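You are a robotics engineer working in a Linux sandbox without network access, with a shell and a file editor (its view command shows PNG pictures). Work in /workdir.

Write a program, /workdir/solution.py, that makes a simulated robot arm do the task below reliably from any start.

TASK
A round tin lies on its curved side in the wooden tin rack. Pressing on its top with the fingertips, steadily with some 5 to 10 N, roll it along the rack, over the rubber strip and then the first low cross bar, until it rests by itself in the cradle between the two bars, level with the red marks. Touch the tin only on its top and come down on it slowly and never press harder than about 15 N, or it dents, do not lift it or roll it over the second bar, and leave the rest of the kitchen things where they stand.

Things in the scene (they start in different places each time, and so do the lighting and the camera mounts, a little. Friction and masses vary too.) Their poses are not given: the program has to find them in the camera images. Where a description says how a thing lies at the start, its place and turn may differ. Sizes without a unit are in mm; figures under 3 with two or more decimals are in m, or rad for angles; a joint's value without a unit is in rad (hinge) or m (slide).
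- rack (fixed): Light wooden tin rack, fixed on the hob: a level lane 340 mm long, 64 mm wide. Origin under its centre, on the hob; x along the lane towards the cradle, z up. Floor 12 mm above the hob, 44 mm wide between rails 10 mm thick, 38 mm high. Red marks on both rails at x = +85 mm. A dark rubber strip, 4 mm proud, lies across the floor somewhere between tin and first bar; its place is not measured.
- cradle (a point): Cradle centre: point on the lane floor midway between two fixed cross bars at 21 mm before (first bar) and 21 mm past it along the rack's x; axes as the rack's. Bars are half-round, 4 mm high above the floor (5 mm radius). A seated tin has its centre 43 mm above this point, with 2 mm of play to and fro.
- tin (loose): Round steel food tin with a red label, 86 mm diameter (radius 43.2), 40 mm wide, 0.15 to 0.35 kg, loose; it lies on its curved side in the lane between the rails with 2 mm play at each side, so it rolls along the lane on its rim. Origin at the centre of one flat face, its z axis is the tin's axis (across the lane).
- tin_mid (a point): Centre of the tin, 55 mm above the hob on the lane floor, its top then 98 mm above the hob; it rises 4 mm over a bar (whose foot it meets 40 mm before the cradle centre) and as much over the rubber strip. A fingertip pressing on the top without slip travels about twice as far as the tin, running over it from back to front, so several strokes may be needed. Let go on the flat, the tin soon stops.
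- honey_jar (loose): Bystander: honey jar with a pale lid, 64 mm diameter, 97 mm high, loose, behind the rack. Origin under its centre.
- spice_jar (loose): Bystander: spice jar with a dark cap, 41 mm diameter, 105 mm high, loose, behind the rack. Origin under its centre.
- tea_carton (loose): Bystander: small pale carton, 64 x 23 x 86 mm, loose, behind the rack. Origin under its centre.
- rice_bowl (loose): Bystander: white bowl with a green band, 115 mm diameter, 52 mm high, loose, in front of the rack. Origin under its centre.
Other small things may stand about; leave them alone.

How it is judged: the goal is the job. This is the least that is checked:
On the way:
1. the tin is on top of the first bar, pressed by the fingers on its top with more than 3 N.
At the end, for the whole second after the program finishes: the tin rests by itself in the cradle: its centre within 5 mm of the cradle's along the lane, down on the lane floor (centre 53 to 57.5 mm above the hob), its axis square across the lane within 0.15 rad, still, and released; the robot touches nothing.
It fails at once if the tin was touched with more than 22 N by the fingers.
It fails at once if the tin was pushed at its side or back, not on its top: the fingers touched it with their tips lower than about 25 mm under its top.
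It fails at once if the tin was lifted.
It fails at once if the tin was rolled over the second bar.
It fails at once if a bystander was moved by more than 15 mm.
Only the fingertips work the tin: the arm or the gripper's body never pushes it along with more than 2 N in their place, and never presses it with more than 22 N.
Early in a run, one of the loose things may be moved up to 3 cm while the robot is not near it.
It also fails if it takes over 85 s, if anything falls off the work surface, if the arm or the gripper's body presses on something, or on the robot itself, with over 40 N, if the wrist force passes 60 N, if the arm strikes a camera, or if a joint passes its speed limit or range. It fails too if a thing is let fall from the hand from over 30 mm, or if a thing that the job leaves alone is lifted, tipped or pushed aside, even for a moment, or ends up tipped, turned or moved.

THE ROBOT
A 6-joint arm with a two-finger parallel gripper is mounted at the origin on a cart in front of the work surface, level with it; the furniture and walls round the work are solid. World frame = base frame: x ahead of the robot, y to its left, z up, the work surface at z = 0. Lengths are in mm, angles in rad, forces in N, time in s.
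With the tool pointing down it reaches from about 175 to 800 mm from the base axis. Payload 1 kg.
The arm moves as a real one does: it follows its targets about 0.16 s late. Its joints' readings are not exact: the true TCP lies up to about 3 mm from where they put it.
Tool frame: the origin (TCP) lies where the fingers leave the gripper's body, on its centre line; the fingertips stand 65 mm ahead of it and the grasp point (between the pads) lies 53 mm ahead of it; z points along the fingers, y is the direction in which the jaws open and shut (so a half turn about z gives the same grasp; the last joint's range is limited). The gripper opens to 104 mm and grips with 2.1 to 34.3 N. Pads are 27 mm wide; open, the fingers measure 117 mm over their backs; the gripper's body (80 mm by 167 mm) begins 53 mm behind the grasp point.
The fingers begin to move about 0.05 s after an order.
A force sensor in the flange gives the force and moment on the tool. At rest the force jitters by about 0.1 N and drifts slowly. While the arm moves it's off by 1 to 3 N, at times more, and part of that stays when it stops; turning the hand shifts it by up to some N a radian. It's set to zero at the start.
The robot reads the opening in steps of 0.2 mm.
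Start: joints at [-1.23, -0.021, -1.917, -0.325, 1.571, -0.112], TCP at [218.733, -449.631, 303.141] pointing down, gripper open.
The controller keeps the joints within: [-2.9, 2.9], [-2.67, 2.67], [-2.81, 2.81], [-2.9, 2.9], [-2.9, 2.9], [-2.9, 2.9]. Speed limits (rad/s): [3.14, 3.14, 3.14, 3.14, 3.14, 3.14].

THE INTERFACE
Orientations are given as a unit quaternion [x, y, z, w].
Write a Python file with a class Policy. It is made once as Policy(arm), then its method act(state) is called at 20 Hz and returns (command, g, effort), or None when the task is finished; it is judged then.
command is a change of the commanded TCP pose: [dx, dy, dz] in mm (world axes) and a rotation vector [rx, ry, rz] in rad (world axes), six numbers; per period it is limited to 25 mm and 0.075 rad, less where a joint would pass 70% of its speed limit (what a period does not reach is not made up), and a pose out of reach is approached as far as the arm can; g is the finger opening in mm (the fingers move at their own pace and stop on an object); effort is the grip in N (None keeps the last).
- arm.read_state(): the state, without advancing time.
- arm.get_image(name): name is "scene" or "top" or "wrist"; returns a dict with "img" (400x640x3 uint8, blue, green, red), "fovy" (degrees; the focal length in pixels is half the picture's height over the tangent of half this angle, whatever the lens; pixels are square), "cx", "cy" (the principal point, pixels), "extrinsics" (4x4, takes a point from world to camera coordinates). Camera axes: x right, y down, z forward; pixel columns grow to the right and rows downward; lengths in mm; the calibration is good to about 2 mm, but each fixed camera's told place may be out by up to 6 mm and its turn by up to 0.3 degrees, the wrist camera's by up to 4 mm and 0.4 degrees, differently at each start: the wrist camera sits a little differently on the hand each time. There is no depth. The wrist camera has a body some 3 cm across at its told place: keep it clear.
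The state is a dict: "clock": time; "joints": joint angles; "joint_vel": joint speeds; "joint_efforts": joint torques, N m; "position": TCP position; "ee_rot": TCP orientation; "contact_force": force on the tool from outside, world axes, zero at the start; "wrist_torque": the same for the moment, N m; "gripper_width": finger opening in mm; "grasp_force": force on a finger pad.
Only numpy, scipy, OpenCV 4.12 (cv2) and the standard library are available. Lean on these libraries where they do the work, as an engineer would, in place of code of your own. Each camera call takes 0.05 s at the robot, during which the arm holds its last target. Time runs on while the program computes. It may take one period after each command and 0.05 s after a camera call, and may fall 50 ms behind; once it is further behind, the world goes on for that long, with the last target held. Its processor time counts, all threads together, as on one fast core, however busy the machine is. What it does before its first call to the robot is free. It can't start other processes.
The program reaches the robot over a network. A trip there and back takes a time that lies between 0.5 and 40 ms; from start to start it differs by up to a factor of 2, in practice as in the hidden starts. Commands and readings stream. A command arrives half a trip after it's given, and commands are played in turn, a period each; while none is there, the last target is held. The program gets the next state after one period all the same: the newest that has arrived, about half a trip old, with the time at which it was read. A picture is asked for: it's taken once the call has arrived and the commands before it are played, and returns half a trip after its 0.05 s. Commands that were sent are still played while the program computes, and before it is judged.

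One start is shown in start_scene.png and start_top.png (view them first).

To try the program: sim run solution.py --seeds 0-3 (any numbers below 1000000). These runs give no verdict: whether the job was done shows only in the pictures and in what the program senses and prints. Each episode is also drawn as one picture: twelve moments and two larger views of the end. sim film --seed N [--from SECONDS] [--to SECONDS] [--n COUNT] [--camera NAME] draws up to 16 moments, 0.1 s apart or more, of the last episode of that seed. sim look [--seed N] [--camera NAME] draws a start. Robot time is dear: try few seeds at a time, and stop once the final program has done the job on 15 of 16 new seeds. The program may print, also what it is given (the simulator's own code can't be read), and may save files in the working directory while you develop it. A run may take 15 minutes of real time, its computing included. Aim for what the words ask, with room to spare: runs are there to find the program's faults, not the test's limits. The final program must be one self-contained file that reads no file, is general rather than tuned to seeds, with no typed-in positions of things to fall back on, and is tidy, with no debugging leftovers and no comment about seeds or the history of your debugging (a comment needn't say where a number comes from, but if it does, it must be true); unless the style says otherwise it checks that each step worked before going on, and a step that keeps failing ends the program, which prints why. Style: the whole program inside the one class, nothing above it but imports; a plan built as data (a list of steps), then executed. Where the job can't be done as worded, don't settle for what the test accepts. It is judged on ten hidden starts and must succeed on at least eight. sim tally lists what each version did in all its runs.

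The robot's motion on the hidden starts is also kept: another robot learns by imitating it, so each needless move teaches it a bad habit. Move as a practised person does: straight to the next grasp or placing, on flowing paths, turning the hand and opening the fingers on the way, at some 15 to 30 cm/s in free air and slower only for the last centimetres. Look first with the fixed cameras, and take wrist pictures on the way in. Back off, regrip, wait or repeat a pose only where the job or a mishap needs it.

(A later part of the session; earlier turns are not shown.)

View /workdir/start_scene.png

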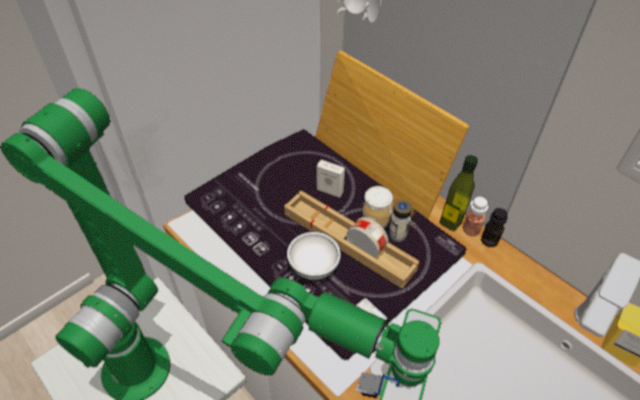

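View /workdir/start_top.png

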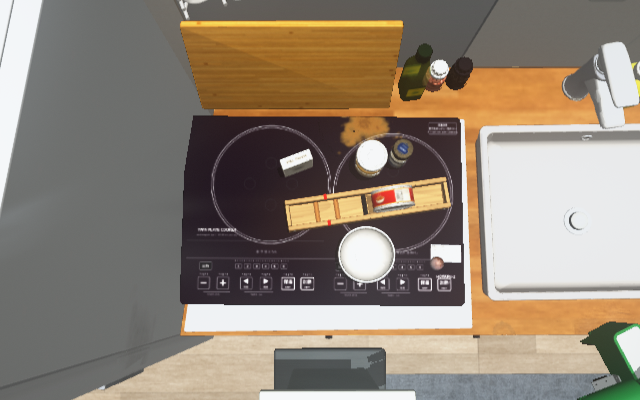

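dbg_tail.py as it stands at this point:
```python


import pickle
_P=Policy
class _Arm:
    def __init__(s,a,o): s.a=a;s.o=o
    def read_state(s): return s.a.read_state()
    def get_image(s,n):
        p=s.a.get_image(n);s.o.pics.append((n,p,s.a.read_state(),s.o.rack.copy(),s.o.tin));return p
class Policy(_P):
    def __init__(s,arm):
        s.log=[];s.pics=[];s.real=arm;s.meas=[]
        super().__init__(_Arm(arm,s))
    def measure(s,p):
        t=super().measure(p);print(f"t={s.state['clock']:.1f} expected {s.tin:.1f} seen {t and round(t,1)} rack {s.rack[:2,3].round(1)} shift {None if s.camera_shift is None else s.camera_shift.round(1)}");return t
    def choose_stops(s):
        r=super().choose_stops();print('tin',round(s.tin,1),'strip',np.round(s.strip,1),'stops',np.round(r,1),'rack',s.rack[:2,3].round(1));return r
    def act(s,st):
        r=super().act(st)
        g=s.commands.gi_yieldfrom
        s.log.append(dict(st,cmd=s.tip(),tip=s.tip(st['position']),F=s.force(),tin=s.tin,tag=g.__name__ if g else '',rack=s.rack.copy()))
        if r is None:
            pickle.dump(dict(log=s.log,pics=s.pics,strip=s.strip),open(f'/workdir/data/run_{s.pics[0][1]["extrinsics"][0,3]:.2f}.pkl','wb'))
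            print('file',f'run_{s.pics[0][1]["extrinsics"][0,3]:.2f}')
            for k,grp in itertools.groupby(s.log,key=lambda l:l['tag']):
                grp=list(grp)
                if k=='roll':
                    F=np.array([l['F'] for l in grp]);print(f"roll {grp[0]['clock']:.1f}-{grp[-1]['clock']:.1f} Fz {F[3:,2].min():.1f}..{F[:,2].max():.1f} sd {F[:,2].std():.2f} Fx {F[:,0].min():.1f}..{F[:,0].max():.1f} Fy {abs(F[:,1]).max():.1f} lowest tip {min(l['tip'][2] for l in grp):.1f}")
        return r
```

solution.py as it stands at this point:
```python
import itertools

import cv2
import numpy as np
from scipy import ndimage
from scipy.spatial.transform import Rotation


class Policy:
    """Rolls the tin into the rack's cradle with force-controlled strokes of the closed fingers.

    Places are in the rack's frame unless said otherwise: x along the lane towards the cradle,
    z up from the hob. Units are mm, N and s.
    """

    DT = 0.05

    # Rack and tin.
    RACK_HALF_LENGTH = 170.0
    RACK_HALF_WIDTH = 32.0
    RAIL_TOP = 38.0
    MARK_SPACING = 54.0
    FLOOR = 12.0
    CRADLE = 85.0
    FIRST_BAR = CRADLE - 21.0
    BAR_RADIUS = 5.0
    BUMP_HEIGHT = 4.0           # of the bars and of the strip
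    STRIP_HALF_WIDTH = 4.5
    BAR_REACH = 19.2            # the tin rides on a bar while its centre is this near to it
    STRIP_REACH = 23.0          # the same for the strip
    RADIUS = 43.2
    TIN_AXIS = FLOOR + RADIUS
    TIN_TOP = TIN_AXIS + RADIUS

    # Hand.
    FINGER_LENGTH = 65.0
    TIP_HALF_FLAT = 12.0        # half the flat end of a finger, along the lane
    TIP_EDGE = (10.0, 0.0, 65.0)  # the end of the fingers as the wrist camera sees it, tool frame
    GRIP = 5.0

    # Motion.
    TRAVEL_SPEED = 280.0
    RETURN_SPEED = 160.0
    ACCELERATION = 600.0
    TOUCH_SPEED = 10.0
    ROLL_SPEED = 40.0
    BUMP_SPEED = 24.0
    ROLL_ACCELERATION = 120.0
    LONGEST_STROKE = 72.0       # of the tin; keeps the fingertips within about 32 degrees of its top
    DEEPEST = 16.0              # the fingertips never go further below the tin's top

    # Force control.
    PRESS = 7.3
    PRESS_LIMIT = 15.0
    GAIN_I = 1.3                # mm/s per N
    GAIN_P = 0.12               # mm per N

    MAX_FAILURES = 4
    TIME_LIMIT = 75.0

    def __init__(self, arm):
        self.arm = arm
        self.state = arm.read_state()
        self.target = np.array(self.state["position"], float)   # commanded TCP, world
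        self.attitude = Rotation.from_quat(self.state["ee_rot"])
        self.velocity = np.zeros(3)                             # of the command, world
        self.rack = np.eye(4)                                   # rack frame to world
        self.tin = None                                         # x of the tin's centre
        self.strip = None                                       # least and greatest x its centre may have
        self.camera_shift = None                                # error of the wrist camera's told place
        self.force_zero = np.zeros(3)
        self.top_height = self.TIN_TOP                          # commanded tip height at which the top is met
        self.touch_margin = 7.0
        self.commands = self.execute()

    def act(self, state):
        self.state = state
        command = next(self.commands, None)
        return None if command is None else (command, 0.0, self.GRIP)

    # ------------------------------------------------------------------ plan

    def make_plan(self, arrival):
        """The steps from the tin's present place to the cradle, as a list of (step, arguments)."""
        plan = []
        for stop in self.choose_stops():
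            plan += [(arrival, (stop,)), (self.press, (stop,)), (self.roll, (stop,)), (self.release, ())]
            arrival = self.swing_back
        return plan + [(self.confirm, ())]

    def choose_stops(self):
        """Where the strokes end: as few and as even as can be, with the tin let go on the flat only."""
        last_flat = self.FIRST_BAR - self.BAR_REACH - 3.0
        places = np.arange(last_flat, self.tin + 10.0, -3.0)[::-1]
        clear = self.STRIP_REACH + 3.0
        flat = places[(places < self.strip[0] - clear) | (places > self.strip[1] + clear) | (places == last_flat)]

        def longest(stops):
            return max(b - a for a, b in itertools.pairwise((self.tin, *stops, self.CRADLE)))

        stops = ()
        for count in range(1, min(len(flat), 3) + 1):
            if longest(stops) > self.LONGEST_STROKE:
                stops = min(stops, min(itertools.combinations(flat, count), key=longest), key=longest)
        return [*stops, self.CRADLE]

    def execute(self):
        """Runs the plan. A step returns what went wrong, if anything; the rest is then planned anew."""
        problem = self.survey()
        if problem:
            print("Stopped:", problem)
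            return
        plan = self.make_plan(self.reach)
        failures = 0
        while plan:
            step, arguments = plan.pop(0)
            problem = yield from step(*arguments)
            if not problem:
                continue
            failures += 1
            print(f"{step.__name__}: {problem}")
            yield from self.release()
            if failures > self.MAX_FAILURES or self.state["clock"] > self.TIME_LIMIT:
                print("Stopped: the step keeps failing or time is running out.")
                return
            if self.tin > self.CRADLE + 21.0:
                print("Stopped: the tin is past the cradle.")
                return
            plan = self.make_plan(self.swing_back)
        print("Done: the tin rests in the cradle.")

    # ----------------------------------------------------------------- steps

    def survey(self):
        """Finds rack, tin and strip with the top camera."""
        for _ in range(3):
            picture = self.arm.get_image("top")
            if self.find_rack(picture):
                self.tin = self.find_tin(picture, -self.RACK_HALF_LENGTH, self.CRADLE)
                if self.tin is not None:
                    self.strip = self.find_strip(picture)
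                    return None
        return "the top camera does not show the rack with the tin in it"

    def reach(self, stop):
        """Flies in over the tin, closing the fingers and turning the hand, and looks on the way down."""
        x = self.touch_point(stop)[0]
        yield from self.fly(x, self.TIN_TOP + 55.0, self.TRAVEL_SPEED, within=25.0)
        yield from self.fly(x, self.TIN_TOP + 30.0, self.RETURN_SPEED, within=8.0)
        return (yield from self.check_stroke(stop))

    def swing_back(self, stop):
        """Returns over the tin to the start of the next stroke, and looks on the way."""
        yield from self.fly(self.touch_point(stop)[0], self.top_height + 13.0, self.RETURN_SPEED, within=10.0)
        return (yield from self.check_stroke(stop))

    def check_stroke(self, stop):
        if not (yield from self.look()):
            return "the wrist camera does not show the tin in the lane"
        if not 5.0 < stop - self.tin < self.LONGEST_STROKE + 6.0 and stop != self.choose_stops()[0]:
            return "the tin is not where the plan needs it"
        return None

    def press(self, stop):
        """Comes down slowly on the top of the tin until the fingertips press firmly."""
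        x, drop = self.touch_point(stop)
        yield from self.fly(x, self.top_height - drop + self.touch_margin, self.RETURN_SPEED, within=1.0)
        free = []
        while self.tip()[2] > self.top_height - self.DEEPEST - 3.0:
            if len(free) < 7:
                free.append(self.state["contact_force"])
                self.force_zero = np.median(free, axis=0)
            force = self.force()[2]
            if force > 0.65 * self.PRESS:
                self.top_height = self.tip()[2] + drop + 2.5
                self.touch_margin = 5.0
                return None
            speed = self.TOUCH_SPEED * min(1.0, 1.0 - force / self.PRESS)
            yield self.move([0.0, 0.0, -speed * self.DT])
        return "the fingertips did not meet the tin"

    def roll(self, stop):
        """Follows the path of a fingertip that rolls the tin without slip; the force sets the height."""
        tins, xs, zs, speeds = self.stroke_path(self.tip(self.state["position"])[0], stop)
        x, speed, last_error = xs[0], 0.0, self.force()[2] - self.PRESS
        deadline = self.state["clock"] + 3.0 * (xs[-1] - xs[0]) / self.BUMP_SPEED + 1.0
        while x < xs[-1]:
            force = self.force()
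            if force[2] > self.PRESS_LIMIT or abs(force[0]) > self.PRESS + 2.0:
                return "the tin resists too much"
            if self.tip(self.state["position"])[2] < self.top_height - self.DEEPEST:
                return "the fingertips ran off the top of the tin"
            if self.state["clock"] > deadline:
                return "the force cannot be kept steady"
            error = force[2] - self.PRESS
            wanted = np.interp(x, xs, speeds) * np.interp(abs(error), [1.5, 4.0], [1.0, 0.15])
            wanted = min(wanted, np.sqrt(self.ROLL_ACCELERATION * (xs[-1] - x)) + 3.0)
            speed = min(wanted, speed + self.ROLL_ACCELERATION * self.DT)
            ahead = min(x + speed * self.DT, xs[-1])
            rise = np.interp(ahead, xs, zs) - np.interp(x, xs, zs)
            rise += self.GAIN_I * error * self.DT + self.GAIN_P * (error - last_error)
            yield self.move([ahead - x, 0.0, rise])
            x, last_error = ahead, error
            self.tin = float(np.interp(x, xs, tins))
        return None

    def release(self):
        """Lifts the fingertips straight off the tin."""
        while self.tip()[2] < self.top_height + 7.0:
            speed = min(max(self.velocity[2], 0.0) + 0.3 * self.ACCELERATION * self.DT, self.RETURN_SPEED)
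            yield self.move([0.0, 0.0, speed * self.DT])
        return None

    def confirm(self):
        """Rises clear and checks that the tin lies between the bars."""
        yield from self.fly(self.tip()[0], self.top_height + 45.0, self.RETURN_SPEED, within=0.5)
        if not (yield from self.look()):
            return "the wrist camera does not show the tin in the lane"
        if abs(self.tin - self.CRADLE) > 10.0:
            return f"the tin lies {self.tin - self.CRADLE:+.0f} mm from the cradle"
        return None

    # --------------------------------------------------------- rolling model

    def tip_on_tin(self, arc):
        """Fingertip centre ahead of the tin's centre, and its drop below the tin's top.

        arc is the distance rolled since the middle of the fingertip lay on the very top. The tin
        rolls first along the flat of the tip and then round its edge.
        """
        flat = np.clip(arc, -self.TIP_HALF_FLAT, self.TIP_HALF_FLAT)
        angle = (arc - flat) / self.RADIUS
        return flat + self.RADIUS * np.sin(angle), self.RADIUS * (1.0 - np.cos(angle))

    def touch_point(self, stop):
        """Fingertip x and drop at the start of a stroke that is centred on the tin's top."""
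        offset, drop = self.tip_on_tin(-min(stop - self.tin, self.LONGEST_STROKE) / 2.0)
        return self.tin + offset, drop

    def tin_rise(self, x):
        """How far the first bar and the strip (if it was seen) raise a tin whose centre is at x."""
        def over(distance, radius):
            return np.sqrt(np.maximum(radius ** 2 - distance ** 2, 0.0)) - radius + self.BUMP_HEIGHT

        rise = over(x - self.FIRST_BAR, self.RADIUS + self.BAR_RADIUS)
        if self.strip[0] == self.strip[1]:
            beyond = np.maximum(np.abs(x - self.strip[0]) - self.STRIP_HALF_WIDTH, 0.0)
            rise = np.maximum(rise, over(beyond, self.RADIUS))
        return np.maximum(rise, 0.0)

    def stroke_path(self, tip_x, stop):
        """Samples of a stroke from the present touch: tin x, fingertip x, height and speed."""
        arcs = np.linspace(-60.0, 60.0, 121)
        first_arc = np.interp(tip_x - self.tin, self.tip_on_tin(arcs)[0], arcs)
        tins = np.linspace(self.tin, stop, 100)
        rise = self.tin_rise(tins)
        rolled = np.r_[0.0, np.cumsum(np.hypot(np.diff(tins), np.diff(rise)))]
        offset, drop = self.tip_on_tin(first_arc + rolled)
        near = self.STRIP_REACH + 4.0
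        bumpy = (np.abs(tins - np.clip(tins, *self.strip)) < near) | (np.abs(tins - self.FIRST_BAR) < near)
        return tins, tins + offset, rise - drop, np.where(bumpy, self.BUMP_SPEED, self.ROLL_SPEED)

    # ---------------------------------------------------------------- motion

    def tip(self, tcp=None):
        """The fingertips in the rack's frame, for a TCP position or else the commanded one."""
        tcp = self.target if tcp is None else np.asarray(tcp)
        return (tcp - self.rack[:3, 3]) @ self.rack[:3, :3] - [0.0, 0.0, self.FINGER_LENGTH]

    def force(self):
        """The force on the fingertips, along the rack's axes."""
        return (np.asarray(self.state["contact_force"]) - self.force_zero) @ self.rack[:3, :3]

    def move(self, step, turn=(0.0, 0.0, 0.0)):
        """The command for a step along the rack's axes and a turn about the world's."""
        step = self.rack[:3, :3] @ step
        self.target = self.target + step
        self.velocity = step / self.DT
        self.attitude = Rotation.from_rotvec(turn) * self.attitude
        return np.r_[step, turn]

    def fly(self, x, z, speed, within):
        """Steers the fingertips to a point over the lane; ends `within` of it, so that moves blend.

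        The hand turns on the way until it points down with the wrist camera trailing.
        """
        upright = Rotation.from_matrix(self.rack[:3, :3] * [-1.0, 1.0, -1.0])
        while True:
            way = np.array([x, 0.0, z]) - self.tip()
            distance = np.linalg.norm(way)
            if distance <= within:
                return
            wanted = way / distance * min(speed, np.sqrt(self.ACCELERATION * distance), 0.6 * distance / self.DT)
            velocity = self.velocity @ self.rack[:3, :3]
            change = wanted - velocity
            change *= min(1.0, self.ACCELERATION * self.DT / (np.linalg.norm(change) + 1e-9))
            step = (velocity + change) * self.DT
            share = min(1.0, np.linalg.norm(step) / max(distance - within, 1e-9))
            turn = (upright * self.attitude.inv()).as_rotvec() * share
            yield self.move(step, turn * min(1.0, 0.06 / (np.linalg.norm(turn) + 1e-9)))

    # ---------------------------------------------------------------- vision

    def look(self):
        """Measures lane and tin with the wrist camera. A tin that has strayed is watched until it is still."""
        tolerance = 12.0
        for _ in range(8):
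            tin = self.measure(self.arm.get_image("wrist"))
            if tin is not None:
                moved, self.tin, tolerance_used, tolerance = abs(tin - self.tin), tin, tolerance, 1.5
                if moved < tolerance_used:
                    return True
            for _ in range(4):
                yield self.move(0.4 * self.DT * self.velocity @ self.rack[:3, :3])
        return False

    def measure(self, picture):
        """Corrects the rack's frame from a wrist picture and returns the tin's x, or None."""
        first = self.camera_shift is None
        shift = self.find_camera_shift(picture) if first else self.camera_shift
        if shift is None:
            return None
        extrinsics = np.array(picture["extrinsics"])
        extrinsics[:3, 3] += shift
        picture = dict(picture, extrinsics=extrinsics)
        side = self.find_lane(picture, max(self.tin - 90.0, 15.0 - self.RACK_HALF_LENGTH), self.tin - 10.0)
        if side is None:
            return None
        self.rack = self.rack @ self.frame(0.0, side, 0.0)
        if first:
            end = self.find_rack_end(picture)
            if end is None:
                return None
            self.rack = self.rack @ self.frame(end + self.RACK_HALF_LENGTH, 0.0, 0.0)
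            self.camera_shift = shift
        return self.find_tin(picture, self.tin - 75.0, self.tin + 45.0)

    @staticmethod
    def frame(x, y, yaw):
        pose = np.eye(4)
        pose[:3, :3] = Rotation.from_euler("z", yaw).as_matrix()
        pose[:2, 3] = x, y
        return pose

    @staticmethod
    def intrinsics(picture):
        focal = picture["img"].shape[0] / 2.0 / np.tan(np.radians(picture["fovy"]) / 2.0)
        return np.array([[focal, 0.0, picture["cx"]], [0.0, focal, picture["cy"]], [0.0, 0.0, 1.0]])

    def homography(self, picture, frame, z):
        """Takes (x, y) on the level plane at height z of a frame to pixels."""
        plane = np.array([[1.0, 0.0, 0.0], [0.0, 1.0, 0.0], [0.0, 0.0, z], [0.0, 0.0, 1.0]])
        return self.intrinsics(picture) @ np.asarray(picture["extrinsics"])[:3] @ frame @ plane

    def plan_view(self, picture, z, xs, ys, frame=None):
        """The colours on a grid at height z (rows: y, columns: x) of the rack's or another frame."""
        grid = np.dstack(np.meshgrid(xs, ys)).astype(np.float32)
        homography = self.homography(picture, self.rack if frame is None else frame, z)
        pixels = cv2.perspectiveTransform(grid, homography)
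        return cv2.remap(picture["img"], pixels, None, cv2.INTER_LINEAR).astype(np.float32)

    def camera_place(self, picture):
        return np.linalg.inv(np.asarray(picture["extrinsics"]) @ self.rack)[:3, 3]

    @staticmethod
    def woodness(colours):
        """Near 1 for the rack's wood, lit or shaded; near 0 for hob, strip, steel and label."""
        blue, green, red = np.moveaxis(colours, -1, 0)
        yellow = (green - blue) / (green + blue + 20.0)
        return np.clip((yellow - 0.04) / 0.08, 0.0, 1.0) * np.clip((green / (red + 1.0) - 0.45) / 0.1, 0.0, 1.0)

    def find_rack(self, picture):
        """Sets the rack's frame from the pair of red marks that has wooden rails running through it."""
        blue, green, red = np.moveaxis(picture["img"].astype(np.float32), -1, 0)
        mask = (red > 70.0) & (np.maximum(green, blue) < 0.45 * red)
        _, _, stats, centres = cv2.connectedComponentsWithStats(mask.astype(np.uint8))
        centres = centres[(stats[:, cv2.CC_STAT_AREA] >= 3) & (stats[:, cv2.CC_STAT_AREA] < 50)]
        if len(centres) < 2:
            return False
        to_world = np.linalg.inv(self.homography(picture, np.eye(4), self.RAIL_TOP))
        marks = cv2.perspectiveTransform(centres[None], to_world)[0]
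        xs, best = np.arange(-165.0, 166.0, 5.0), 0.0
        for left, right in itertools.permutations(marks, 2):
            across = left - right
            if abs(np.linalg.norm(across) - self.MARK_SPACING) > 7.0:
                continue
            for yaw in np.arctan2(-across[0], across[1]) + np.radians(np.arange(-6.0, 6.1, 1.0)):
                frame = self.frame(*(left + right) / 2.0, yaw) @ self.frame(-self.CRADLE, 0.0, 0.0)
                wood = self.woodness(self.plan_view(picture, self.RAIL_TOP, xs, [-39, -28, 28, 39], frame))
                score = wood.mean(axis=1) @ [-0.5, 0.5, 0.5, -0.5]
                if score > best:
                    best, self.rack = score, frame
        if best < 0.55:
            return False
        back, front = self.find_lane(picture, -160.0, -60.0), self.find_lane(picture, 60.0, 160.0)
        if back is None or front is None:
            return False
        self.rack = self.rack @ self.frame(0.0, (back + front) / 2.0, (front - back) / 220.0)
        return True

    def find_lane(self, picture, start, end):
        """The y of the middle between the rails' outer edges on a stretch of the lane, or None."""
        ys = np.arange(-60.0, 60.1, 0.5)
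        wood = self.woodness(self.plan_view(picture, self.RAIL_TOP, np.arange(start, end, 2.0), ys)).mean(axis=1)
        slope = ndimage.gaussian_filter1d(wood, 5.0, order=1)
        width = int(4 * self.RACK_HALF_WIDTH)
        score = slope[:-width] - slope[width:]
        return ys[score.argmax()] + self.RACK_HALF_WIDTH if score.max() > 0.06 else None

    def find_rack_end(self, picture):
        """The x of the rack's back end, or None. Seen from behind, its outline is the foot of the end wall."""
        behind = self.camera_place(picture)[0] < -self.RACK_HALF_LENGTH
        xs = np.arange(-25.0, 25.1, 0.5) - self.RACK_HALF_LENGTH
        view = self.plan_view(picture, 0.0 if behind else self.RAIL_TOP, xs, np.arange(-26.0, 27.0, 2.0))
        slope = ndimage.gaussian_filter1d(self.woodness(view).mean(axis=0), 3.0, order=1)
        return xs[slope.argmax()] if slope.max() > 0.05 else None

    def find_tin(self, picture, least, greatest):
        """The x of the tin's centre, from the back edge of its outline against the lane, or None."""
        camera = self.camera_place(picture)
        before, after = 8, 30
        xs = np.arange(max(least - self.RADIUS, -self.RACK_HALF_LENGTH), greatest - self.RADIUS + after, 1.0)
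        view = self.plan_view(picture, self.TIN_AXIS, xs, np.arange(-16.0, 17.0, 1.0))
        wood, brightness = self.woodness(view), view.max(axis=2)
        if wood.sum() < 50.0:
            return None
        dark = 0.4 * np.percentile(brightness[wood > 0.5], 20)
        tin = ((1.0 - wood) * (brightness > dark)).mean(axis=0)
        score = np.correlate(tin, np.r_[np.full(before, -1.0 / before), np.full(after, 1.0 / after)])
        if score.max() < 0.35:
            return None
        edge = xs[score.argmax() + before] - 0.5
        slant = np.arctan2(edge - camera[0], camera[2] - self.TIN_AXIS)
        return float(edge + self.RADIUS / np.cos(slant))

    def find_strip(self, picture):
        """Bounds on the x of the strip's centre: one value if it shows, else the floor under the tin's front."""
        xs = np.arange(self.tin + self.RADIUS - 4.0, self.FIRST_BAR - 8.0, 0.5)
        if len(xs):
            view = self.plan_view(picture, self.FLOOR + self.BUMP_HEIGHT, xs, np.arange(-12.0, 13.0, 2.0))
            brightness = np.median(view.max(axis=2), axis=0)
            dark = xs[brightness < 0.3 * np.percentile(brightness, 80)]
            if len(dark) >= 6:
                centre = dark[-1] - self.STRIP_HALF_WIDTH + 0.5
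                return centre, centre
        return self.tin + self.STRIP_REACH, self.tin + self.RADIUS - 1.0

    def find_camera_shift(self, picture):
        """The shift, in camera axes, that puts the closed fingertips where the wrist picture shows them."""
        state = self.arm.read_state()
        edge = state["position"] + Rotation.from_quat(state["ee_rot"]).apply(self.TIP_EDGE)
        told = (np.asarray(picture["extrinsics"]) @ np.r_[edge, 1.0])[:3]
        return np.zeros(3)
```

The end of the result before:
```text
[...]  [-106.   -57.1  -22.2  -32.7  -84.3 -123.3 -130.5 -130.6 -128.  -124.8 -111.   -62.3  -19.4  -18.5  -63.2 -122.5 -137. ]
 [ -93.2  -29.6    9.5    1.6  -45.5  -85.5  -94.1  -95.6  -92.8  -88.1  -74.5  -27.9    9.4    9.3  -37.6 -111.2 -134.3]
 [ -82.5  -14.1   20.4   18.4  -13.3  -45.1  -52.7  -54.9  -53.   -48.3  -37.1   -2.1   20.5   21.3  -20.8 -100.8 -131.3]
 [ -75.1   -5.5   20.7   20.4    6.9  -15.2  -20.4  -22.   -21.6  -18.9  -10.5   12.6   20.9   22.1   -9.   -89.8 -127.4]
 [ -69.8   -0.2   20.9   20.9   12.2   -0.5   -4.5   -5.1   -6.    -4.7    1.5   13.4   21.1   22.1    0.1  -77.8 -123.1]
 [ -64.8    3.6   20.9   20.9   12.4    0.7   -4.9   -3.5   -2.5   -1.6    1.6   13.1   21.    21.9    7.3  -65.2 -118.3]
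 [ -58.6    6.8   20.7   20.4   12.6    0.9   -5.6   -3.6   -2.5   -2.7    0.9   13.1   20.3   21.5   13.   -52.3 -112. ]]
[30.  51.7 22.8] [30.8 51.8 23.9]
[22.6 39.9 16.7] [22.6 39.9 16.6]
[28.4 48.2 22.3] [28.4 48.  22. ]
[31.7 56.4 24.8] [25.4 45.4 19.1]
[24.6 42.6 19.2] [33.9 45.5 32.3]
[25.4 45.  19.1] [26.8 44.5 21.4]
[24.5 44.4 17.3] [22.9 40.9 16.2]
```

```bash
cd /workdir; python3 - <<'E'
s=open('solution.py').read()
i=s.index('        state = self.arm.read_state()\n        edge')
s=s[:i]+'''        told, intrinsics = self.told_tip, self.intrinsics(picture)
        column, row = np.rint(intrinsics @ told / told[2]).astype(int)[:2] - 30
        window = cv2.GaussianBlur(picture["img"][row:row + 70, column:column + 60].astype(np.float32), (0, 0), 1.0)
        green = window[..., 1] - window[..., [0, 2]].max(axis=2) > 8.0
        rows, columns = np.nonzero(ndimage.binary_opening(green, np.ones((9, 2))))
        if not len(rows) or rows.min() == 0:
            return None
        end = columns[rows < rows.min() + 8]
        if np.ptp(end) < 15:
            return None
        seen = [column + (end.min() + end.max()) / 2.0, row + rows.min() - 1.0, 1.0]
        return np.linalg.solve(intrinsics, seen) * told[2] - told
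'''
s=s.replace('''        """Finds rack, tin and strip with the top camera."""
''','''        """Notes how the wrist camera is said to sit, and finds rack, tin and strip with the top camera."""
        edge = self.target + self.attitude.apply(self.TIP_EDGE)
        self.told_tip = (np.asarray(self.arm.get_image("wrist")["extrinsics"]) @ np.r_[edge, 1.0])[:3]
''')
s=s.replace('''        self.camera_shift = None  ''','''        self.told_tip = None                                    # TIP_EDGE in the wrist camera's told axes
        self.camera_shift = None  ''')
open('solution.py','w').write(s)
E
sed -i 's/s.pics\[0\]\[1\]/s.pics[1][1]/g' dbg_tail.py
cat > go.sh <<'E'
cat solution.py dbg_tail.py > dbg.py; sim run dbg.py --seeds $1
E
cat > plot.py <<'E'
import pickle,sys,cv2,numpy as np
def plot(f,W=1700,H=420):
    d=pickle.load(open(f,'rb'));L=d['log'];t=np.array([l['clock'] for l in L])
    im=np.full((H,W,3),255,np.uint8);X=((t-2)/(t[-1]-2)*(W-40)+30).astype(int)
    Y=lambda v:(H-60-np.asarray(v)*22).astype(int)
    for v in(0,5,10,15):cv2.line(im,(0,int(Y(v))),(W,int(Y(v))),(200,200,200));cv2.putText(im,str(v),(0,int(Y(v))),0,.4,(0,0,0))
    for k in range(2,int(t[-1])+1):cv2.putText(im,str(k),(int((k-2)/(t[-1]-2)*(W-40)+30),H-5),0,.4,(0,0,0))
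    F=np.array([l['F'] for l in L]);tip=np.array([l['tip'] for l in L]);c=np.array([l['cmd'] for l in L]);tin=np.array([l['tin'] for l in L])
    for v,col in((F[:,2],(0,0,255)),(F[:,0],(0,160,0)),(F[:,1],(200,200,0)),((tip[:,2]-90)/1,(255,0,0)),((c[:,2]-90),(255,150,150)),((tin+100)/15,(0,0,0))):
        cv2.polylines(im,[np.c_[X,Y(v)].astype(np.int32)],False,col,1,cv2.LINE_AA)
    cv2.putText(im,f+str(np.round(d['strip'])),(40,15),0,.5,(0,0,0))
    return im
cv2.imwrite('m.png',np.vstack([plot(f) for f in sys.argv[1:]]))
E
bash go.sh 2-3; python3 plot.py data/run*
```

View /workdir/m.png

```text
seed 2: ran (24.14 s)
  peaks (forces smoothed over 0.04 s; joint_speed as a share of its limit): {'wrist_N': 8.93, 'joint_speed': 0.36}
  printed:
    tin -84.1 strip [-2.4 -2.4] stops [-30.2  26.8  85. ] rack [519.3  10.1]
    t=2.3 expected -84.1 seen -82.7 rack [516.4   8.9] shift [0.4 0.4 0. ]
    t=8.3 expected -30.2 seen -31.9 rack [516.9   8.7] shift [0.4 0.4 0. ]
    t=15.8 expected 26.8 seen 27.1 rack [516.9   8.7] shift [0.4 0.4 0. ]
    t=22.7 expected 85.0 seen 86.5 rack [516.9   8.7] shift [0.4 0.4 0. ]
    Done: the tin rests in the cradle.
    file run_64.09
    roll 4.3-7.4 Fz 4.6..9.8 sd 1.15 Fx -1.3..1.5 Fy 1.7 lowest tip 94.8
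    roll 9.6-14.9 Fz 4.1..9.5 sd 1.29 Fx -3.1..2.1 Fy 2.4 lowest tip 93.4
    roll 17.1-21.8 Fz 5.0..8.4 sd 0.94 Fx -2.3..2.1 Fy 2.4 lowest tip 93.3
seed 3: ran (23.03 s)
  peaks (forces smoothed over 0.04 s; joint_speed as a share of its limit): {'wrist_N': 9.76, 'joint_speed': 0.27}
  printed:
    tin -58.2 strip [-19. -19.] stops [-45.2  20.8  85. ] rack [540.1  50.1]
    t=2.7 expected -58.2 seen -56.4 rack [542.3  54.7] shift [-0.1 -2.5  0. ]
    t=6.1 expected -45.2 seen -45.9 rack [542.3  54.7] shift [-0.1 -2.5  0. ]
    t=14.3 expected 20.8 seen 21.1 rack [542.8  54.8] shift [-0.1 -2.5  0. ]
    t=21.6 expected 85.0 seen 88.5 rack [543.3  54.8] shift [-0.1 -2.5  0. ]
    Done: the tin rests in the cradle.
    file run_54.30
    roll 4.5-5.4 Fz 6.6..9.4 sd 1.22 Fx -0.9..1.1 Fy 2.0 lowest tip 98.3
    roll 7.4-13.2 Fz 3.5..9.3 sd 1.47 Fx -3.4..2.0 Fy 2.6 lowest tip 91.5
    roll 15.5-20.7 Fz 4.3..9.6 sd 1.12 Fx -3.2..2.6 Fy 2.1 lowest tip 91.8
seed 2 drawn, picture: /workdir/pics/film_9_2.png
seed 3 drawn, picture: /workdir/pics/film_9_3.png
2 run
```

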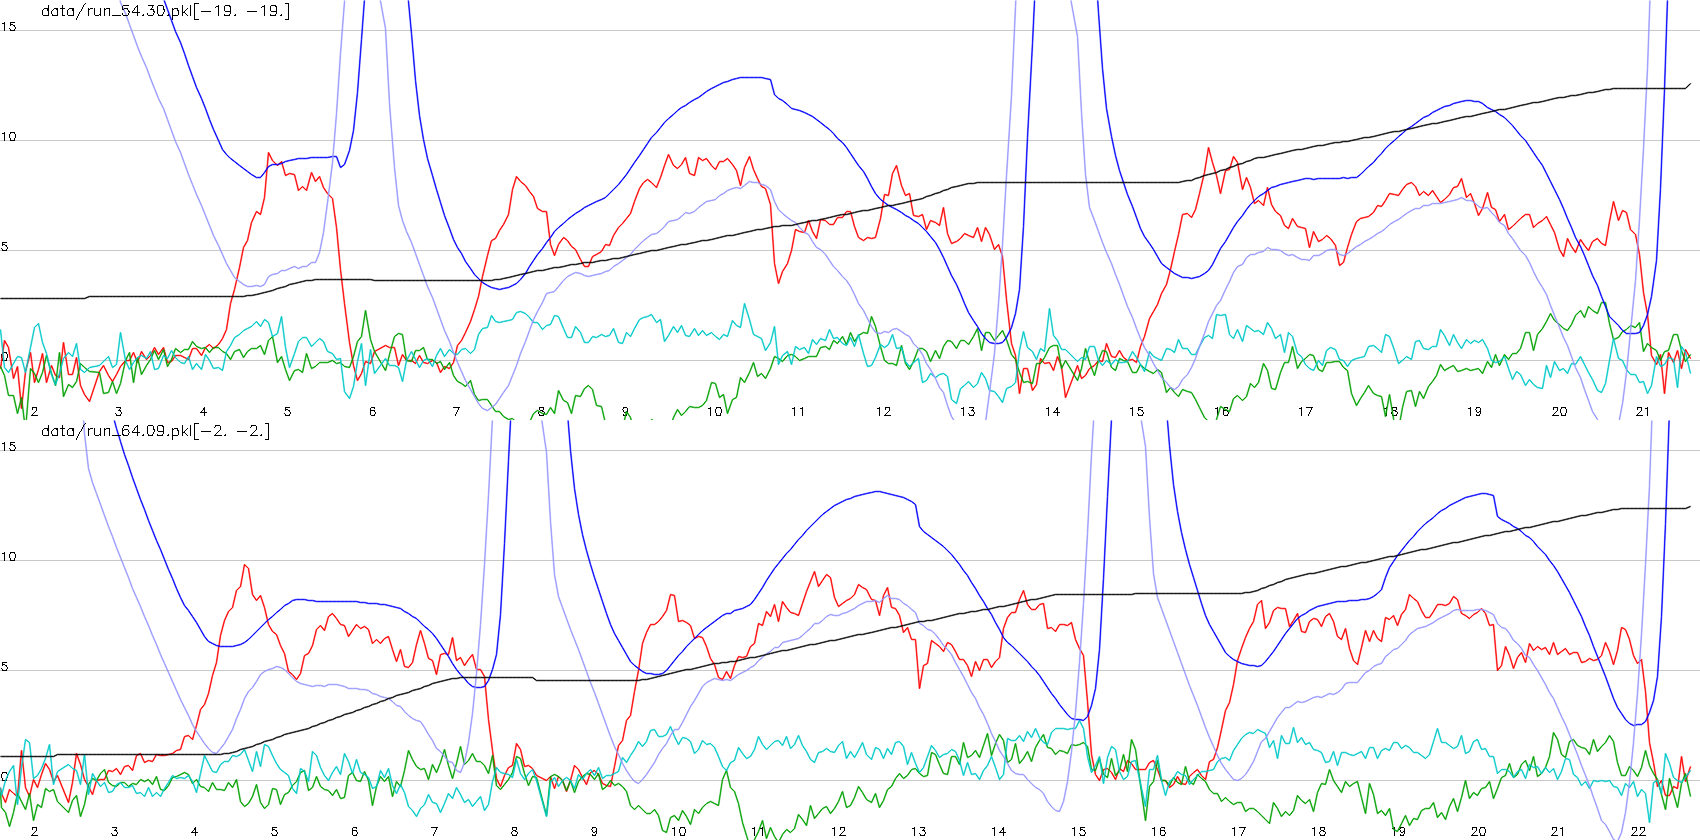

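View /workdir/pics/film_9_3.png

```bash
cd /workdir; cat > pics.py <<'E'
import pickle,sys,cv2,numpy as np
rows=[]
for f in sys.argv[1:]:
    d=pickle.load(open(f,'rb'));ims=[p['img'][:,170:490] for n,p,*_ in d['pics'][2:]][:6]
    ims+=[ims[0]*0]*(6-len(ims));rows.append(np.hstack(ims))
cv2.imwrite('m2.png',np.vstack(rows))
E
python3 pics.py data/run*; python3 - <<'E'
import pickle,numpy as np
np.set_printoptions(precision=1,suppress=True,linewidth=200)
d=pickle.load(open('/workdir/data/run_64.09.pkl','rb'))
for l in d['log']:
    if l['clock']<4.6 or 7.2<l['clock']<9.7: print(l['tag'],f"{l['clock']:.2f}",l['cmd'],l['tip'],l['F'])
E
```

View /workdir/m2.png

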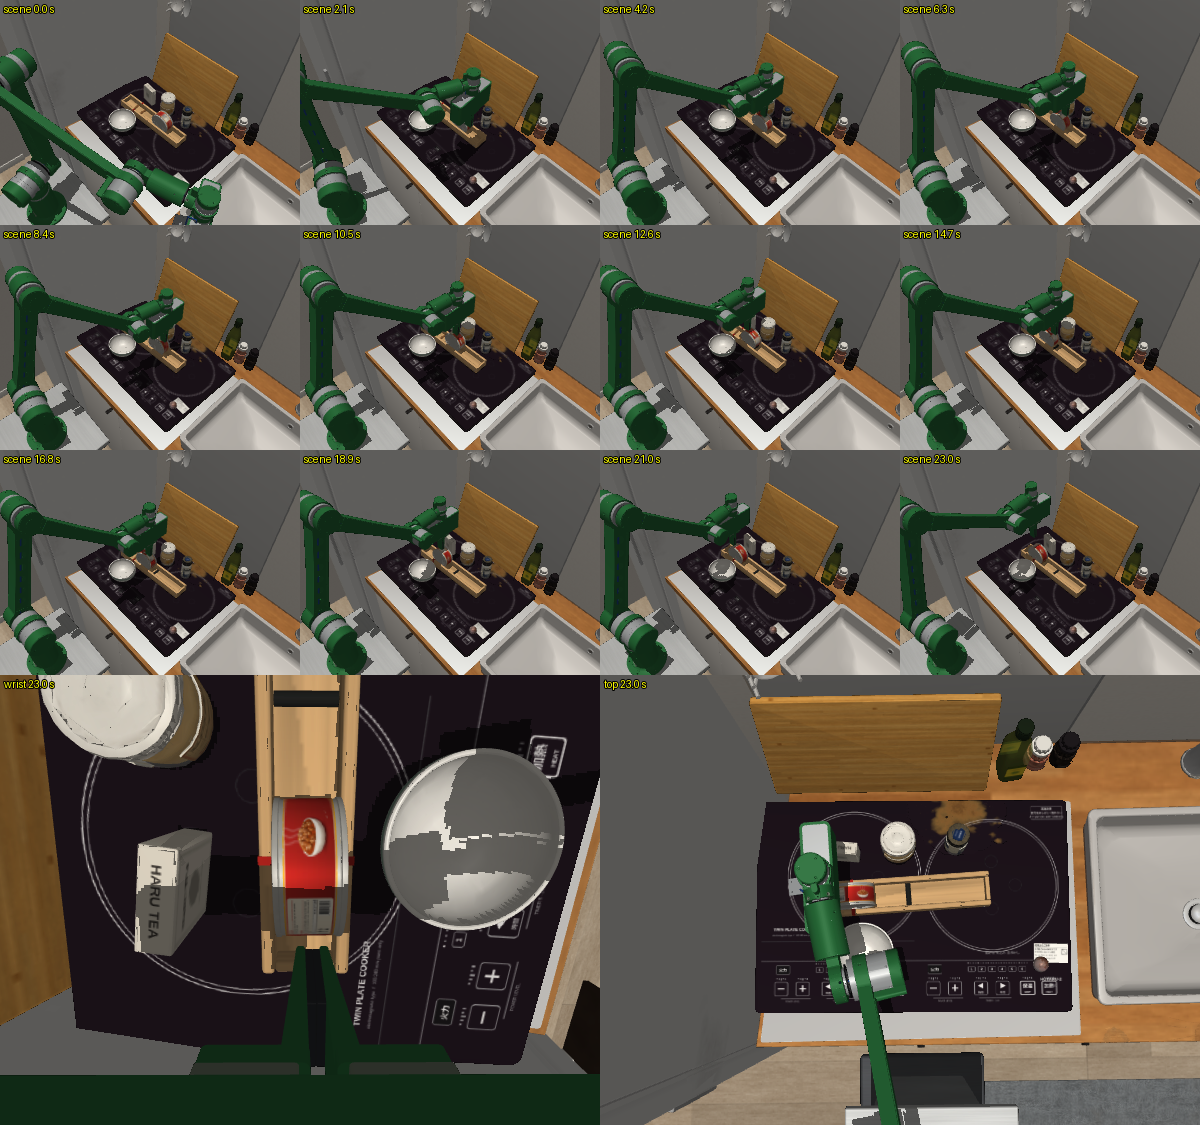

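```text
reach 0.00 [-522.6  160.6  235.2] [-523.9  161.1  235.4] [0. 0. 0.]
reach 0.19 [-519.8  159.5  234.6] [-523.9  161.1  235.4] [ 0.  -0.3 -0.1]
reach 0.24 [-515.7  157.9  233.8] [-523.9  161.1  235.5] [-0.  -0.2 -0.1]
reach 0.29 [-510.2  155.7  232.7] [-523.9  161.1  235.8] [ 0.3  0.2 -0.4]
reach 0.34 [-503.3  153.1  231.3] [-523.9  161.1  236.5] [-1.   0.3 -0.5]
reach 0.39 [-495.1  149.8  229.7] [-521.8  160.1  236.6] [-0.3 -0.  -0.2]
reach 0.44 [-485.5  146.1  227.8] [-518.4  158.6  236.2] [-1.1 -0.3 -0.7]
reach 0.49 [-474.5  141.8  225.6] [-513.6  156.5  235.3] [-1.4  0.  -0.2]
reach 0.54 [-462.1  137.   223.1] [-507.5  154.   234.1] [-1.  -0.6  0.5]
reach 0.59 [-449.3  132.   220.6] [-500.1  151.   232.7] [-0.4 -0.3  0.7]
reach 0.64 [-436.5  127.   218.1] [-491.4  147.5  231. ] [-0.1  1.3  0. ]
reach 0.69 [-423.6  122.   215.5] [-481.3  143.4  229. ] [ 0.4 -0.3 -0.3]
reach 0.74 [-410.8  117.   213. ] [-470.2  138.9  226.8] [-1.2  0.1 -0.5]
reach 0.79 [-398.   112.   210.4] [-458.3  134.1  224.4] [-1.3 -0.1  0.9]
reach 0.84 [-385.2  107.   207.9] [-446.1  129.3  222. ] [-0.5 -0.3  0.2]
reach 0.89 [-372.3  102.   205.3] [-433.5  124.3  219.5] [-1.4 -1.5  1. ]
reach 0.94 [-359.5   97.   202.8] [-420.9  119.3  217. ] [-1.   0.9  0.8]
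reach 0.99 [-346.7   92.   200.2] [-408.2  114.3  214.5] [-0.3 -0.2  1. ]
reach 1.04 [-333.9   87.   197.7] [-395.4  109.3  211.9] [-1.3  0.4  0.8]
reach 1.09 [-321.    82.   195.1] [-382.6  104.2  209.4] [-1.1 -0.4  0.4]
reach 1.14 [-308.2   77.   192.6] [-369.7   99.2  206.8] [-1.8  0.4  1.2]
reach 1.19 [-295.4   72.   190. ] [-356.8   94.1  204.3] [-2.3  0.9  1. ]
reach 1.24 [-282.5   67.   187.5] [-343.8   89.1  201.8] [-0.4  0.  -0.2]
reach 1.29 [-269.7   62.   185. ] [-330.9   84.1  199.8] [-2.4 -1.2  0.2]
reach 1.34 [-256.9   57.   182.4] [-317.9   79.   197.7] [-1.7 -0.4 -1.6]
reach 1.39 [-244.1   52.   179.9] [-304.9   74.   195.2] [-1.7 -0.4 -1.4]
reach 1.44 [-231.2   47.   177.3] [-291.9   68.9  192.8] [-0.6  0.4 -1.3]
reach 1.49 [-218.4   42.   174.8] [-278.8   63.9  190.2] [-1.2 -1.1 -1. ]
reach 1.54 [-206.3   37.2  172.4] [-265.8   58.9  187.7] [-0.4  0.6 -1.6]
reach 1.59 [-194.8   32.8  170.1] [-252.8   54.1  184.9] [0.8 0.3 0.2]
reach 1.64 [-184.1   28.6  167.9] [-239.9   49.7  181.5] [-1.3 -0.7 -0.6]
reach 1.69 [-174.    24.7  166. ] [-227.3   45.2  178.5] [-1.5 -0.  -1. ]
reach 1.74 [-164.7   21.   164.1] [-215.    40.6  176. ] [-2.1  0.4 -0.4]
reach 1.79 [-156.1   17.7  162.4] [-203.1   36.1  173.7] [-1.5  0.6 -0.6]
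reach 1.84 [-148.2   14.6  160.8] [-192.    31.9  171.5] [-0.6 -1.1 -0.8]
reach 1.89 [-141.    11.8  159.4] [-181.5   27.9  169.4] [-1.   0.6  1.3]
reach 1.94 [-134.6    9.3  158.1] [-171.8   24.2  167.5] [-1.3  1.8 -0.3]
reach 1.99 [-128.9    7.   157. ] [-162.7   20.8  165.7] [-0.6  1.7 -0.8]
reach 2.04 [-123.7    5.   154.5] [-154.3   17.6  164.1] [-1.8  0.1  0. ]
reach 2.09 [-119.4    3.3  150.7] [-146.7   14.7  162.6] [-1.1  0.2 -0.4]
reach 2.14 [-116.1    2.1  146.1] [-139.7   12.1  161.2] [-1.3  0.5  0.3]
reach 2.19 [-114.3    1.3  141.2] [-133.5    9.6  159.6] [-0.4  1.   0.8]
reach 2.24 [-113.1    0.9  136.9] [-127.9    7.4  157.3] [-0.5  1.6  0.5]
reach 2.29 [-112.2    0.5  133.4] [-123.4    5.4  154.2] [-0.4 -0.2 -0.1]
press 2.34 [-109.5   -2.   128.5] [-117.9    1.3  150.4] [-1.   0.4  0.2]
press 2.48 [-109.3   -1.5  122.3] [-113.    -2.1  141.6] [-1.5  0.7 -1. ]
press 2.52 [-109.1   -1.1  116.9] [-112.3   -2.6  139.3] [-0.9  0.5 -0.1]
press 2.58 [-109.    -0.7  112.4] [-111.8   -3.1  136.7] [-0.7  0.4  1.2]
press 2.62 [-108.9   -0.4  108.6] [-111.6   -3.1  132.9] [-1.7 -0.2  0.7]
press 2.67 [-108.8   -0.2  105.8] [-111.5   -2.8  128.1] [-1.1  1.2  0. ]
press 2.73 [-108.7   -0.1  104.1] [-111.3   -2.3  123.1] [-0.2 -0.7 -0.3]
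press 2.77 [-108.7   -0.   103.5] [-111.    -1.9  118.5] [ 0.1  0.3 -0.7]
press 2.83 [-108.7   -0.   103. ] [-110.8   -1.5  114.5] [0. 0. 0.]
press 2.88 [-108.7   -0.   102.5] [-110.7   -1.2  111.3] [ 0.3 -0.3  0. ]
press 2.92 [-108.7   -0.   102. ] [-110.5   -1.   109.1] [ 0.5 -0.1  0. ]
press 2.98 [-108.7   -0.   101.5] [-110.4   -1.   107.7] [-0.1 -0.6  0.4]
press 3.02 [-108.7   -0.   101.1] [-110.4   -1.   106.7] [-0.2 -0.5  0.4]
press 3.08 [-108.7   -0.   100.6] [-110.3   -1.   106. ] [-0.3 -0.2  0.5]
press 3.12 [-108.7   -0.   100.1] [-110.3   -1.   105.4] [-0.1 -0.1  0.3]
press 3.17 [-108.7   -0.    99.7] [-110.3   -1.   104.8] [-0.1 -0.3  0.6]
press 3.23 [-108.7   -0.    99.2] [-110.2   -1.   104.3] [-0.3 -0.3  0.7]
press 3.27 [-108.7   -0.    98.7] [-110.2   -1.   103.8] [-0.1 -0.2  0.4]
press 3.33 [-108.7   -0.    98.3] [-110.2   -1.   103.3] [-0.2 -0.6  1.1]
press 3.38 [-108.7   -0.    97.9] [-110.2   -0.9  102.8] [ 0.  -0.6  1.2]
press 3.42 [-108.7   -0.    97.4] [-110.2   -0.9  102.3] [-0.  -0.7  0.8]
press 3.48 [-108.7   -0.    97. ] [-110.2   -0.9  101.8] [ 0.  -0.4  0.9]
press 3.52 [-108.7   -0.    96.6] [-110.2   -0.9  101.4] [-0.2 -0.8  0.8]
press 3.58 [-108.7   -0.    96.1] [-110.2   -0.9  100.9] [ 0.2 -0.6  1.2]
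press 3.62 [-108.7   -0.    95.7] [-110.2   -0.9  100.5] [-0.4 -0.7  1.1]
press 3.67 [-108.7   -0.    95.3] [-110.2   -0.9  100. ] [-0.5 -0.4  1.1]
press 3.73 [-108.7   -0.    94.9] [-110.2   -0.9   99.6] [-0.3 -0.1  1.2]
press 3.77 [-108.7   -0.    94.5] [-110.2   -0.9   99.1] [0.1 0.2 1.2]
press 3.83 [-108.7   -0.    94. ] [-110.2   -0.9   98.7] [0.2 0.1 1.3]
press 3.88 [-108.7   -0.    93.6] [-110.2   -0.9   98.3] [0.3 0.1 1.4]
press 3.92 [-108.7   -0.    93.3] [-110.2   -1.    97.9] [0.3 0.  2. ]
press 3.98 [-108.7   -0.    92.9] [-110.2   -1.1   97.7] [0.2 0.2 2. ]
press 4.03 [-108.7   -0.    92.5] [-110.3   -1.1   97.4] [-0.2 -0.1  1.8]
press 4.08 [-108.7   -0.    92.2] [-110.5   -1.2   97.1] [ 0.  -0.6  2.5]
press 4.12 [-108.7   -0.    91.9] [-110.8   -1.3   96.8] [-0.3  0.3  3.2]
press 4.17 [-108.7   -0.    91.7] [-111.4   -1.4   96.5] [-0.3  1.1  3.4]
press 4.22 [-108.7   -0.    91.4] [-112.2   -1.5   96.3] [-0.5  0.7  3.9]
press 4.28 [-108.7   -0.    91.3] [-111.9   -1.7   96.2] [-0.1  0.4  4.7]
roll 4.33 [-108.4   -0.    91.2] [-111.7   -1.8   96.1] [-0.4  0.4  5.3]
roll 4.38 [-107.8   -0.    91.4] [-111.5   -1.9   96.1] [-0.4  0.7  6.5]
roll 4.42 [-106.9   -0.    91.7] [-111.3   -2.    96.1] [-0.5  0.9  7.3]
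roll 4.47 [-105.7   -0.    92. ] [-111.1   -2.1   96.1] [-0.1  0.9  7.6]
roll 4.53 [-104.2   -0.    92.3] [-110.8   -2.1   96.1] [-0.3  1.1  7.9]
roll 4.58 [-102.4   -0.    92.8] [-110.3   -2.1   96.1] [0.  1.  8.6]
roll 7.22 [-6.  -0.  90.8] [-11.4  -0.9  95.6] [ 0.7 -0.6  5.7]
roll 7.28 [-5.1 -0.  90.8] [-9.8 -0.8 95.3] [ 0.  -0.8  6.5]
roll 7.33 [-4.5 -0.  90.4] [-8.4 -0.8 95. ] [ 0.7 -0.4  5.5]
roll 7.38 [-4.3 -0.  90.3] [-7.1 -0.8 94.8] [ 1.5 -0.7  5.6]
release 7.42 [-4.3 -0.  90.8] [-5.9 -0.8 94.6] [ 0.7 -1.   5.2]
release 7.47 [-4.3 -0.  91.7] [-5.  -0.8 94.4] [ 0.9 -0.9  5.5]
release 7.53 [-4.3 -0.  93. ] [-4.3 -0.8 94.3] [ 1.2 -1.2  5.7]
release 7.58 [-4.3 -0.  94.8] [-3.8 -0.7 94.2] [ 0.9 -1.   5. ]
release 7.62 [-4.3 -0.  97.1] [-3.7 -0.7 94.2] [ 0.8 -0.8  5. ]
release 7.67 [-4.3 -0.  99.8] [-3.8 -0.6 94.3] [ 0.6 -1.4  4.7]
release 7.72 [ -4.3  -0.  102.9] [-4.  -0.2 94.5] [ 0.3 -1.1  2.8]
release 7.78 [ -4.3  -0.  106.5] [-4.3  0.4 95. ] [ 1.1 -0.1  1.3]
swing_back 7.83 [ -5.7  -0.  109.6] [-4.7  1.2 95.7] [-0.3  0.6  0.1]
swing_back 7.88 [ -8.4  -0.  112. ] [-5.3  1.5 97.5] [-0.4  0.3 -0.3]
swing_back 7.92 [-12.5  -0.  113.7] [ -5.6   1.2 100.8] [-0.2  0.3  0.2]
swing_back 7.97 [-17.8  -0.  114.5] [ -6.    0.7 104.5] [0.  0.3 0.6]
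swing_back 8.03 [-24.3  -0.  114.5] [ -7.1   0.2 108.1] [0.4 0.1 0.7]
swing_back 8.07 [-31.4  -0.  113.4] [ -9.4  -0.1 111.1] [1.1 0.9 1.7]
swing_back 8.12 [-37.7  -0.  112.4] [-12.9  -0.5 113.6] [1.  0.3 1.4]
swing_back 8.18 [-43.3  -0.  111.5] [-17.4  -1.5 115.9] [0.3 0.  0.6]
swing_back 8.22 [-48.   -0.  110.7] [-23.   -1.8 116.8] [-0.3  0.3  0.7]
swing_back 8.28 [-51.9  -0.  110.1] [-29.2  -1.6 116.4] [0.2 0.5 0.5]
press 8.32 [-55.3   0.4 108.1] [-35.6  -1.  115.6] [ 0.1 -0.   0.2]
press 8.46 [-57.7   0.3 104.9] [-50.6  -1.1 113.6] [-1.6 -1.7 -0. ]
press 8.51 [-59.1   0.2 101.7] [-52.2  -0.9 113.2] [ 0.2 -0.1  0.1]
press 8.56 [-60.1   0.1  99.4] [-54.3  -0.8 112.6] [ 0.2  0.1 -0.4]
press 8.61 [-60.5   0.   98.3] [-56.4  -1.  111.8] [ 0.1 -0.3  0.1]
press 8.66 [-60.5   0.   97.8] [-58.2  -1.  109.9] [0. 0. 0.]
press 8.71 [-60.5   0.   97.3] [-59.9  -0.9 107.3] [-0.5  0.1 -0.5]
press 8.76 [-60.5   0.   96.8] [-60.9  -0.8 105. ] [0. 0. 0.]
press 8.81 [-60.5   0.   96.4] [-61.5  -0.8 103.3] [-0.6 -0.4  0.7]
press 8.86 [-60.5   0.   95.9] [-61.7  -0.8 102.1] [-0.1  0.2  0.5]
press 8.91 [-60.5   0.   95.4] [-61.9  -0.8 101.2] [0.1 0.  0.1]
press 8.96 [-60.5   0.   94.9] [-61.9  -0.8 100.4] [ 0.3  0.3 -0.2]
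press 9.01 [-60.5   0.   94.4] [-61.9  -0.9  99.8] [0.2 0.5 0.3]
press 9.06 [-60.5   0.   94. ] [-61.9  -0.9  99.2] [0.  0.2 0.4]
press 9.11 [-60.5   0.   93.5] [-61.9  -0.9  98.7] [0.3 0.6 0.3]
press 9.16 [-60.5   0.   93. ] [-61.9  -0.8  98.1] [-0.5  0.1 -0.1]
press 9.21 [-60.5   0.   92.5] [-61.9  -0.8  97.6] [-0.3  0.2 -0.2]
press 9.26 [-60.5   0.   92. ] [-61.9  -0.8  97.1] [-0.   0.2 -0.3]
press 9.31 [-60.5   0.   91.5] [-61.9  -0.9  96.7] [-0.2  0.3  0.6]
press 9.36 [-60.5   0.   91.1] [-61.9  -1.   96.4] [-0.2  0.4  1.5]
press 9.41 [-60.5   0.   90.8] [-61.9  -1.1  96. ] [-0.3  1.   1.8]
press 9.46 [-60.5   0.   90.4] [-62.   -1.2  95.7] [-0.5  0.8  2.7]
press 9.51 [-60.5   0.   90.1] [-62.   -1.3  95.4] [-1.2  1.1  2.9]
press 9.56 [-60.5   0.   89.9] [-62.   -1.5  95.2] [-1.4  1.4  4. ]
roll 9.61 [-60.2   0.   89.8] [-62.1  -1.6  95.1] [-1.2  1.8  5. ]
roll 9.66 [-59.6   0.   90. ] [-62.1  -1.8  94.9] [-1.3  1.5  6.2]
```

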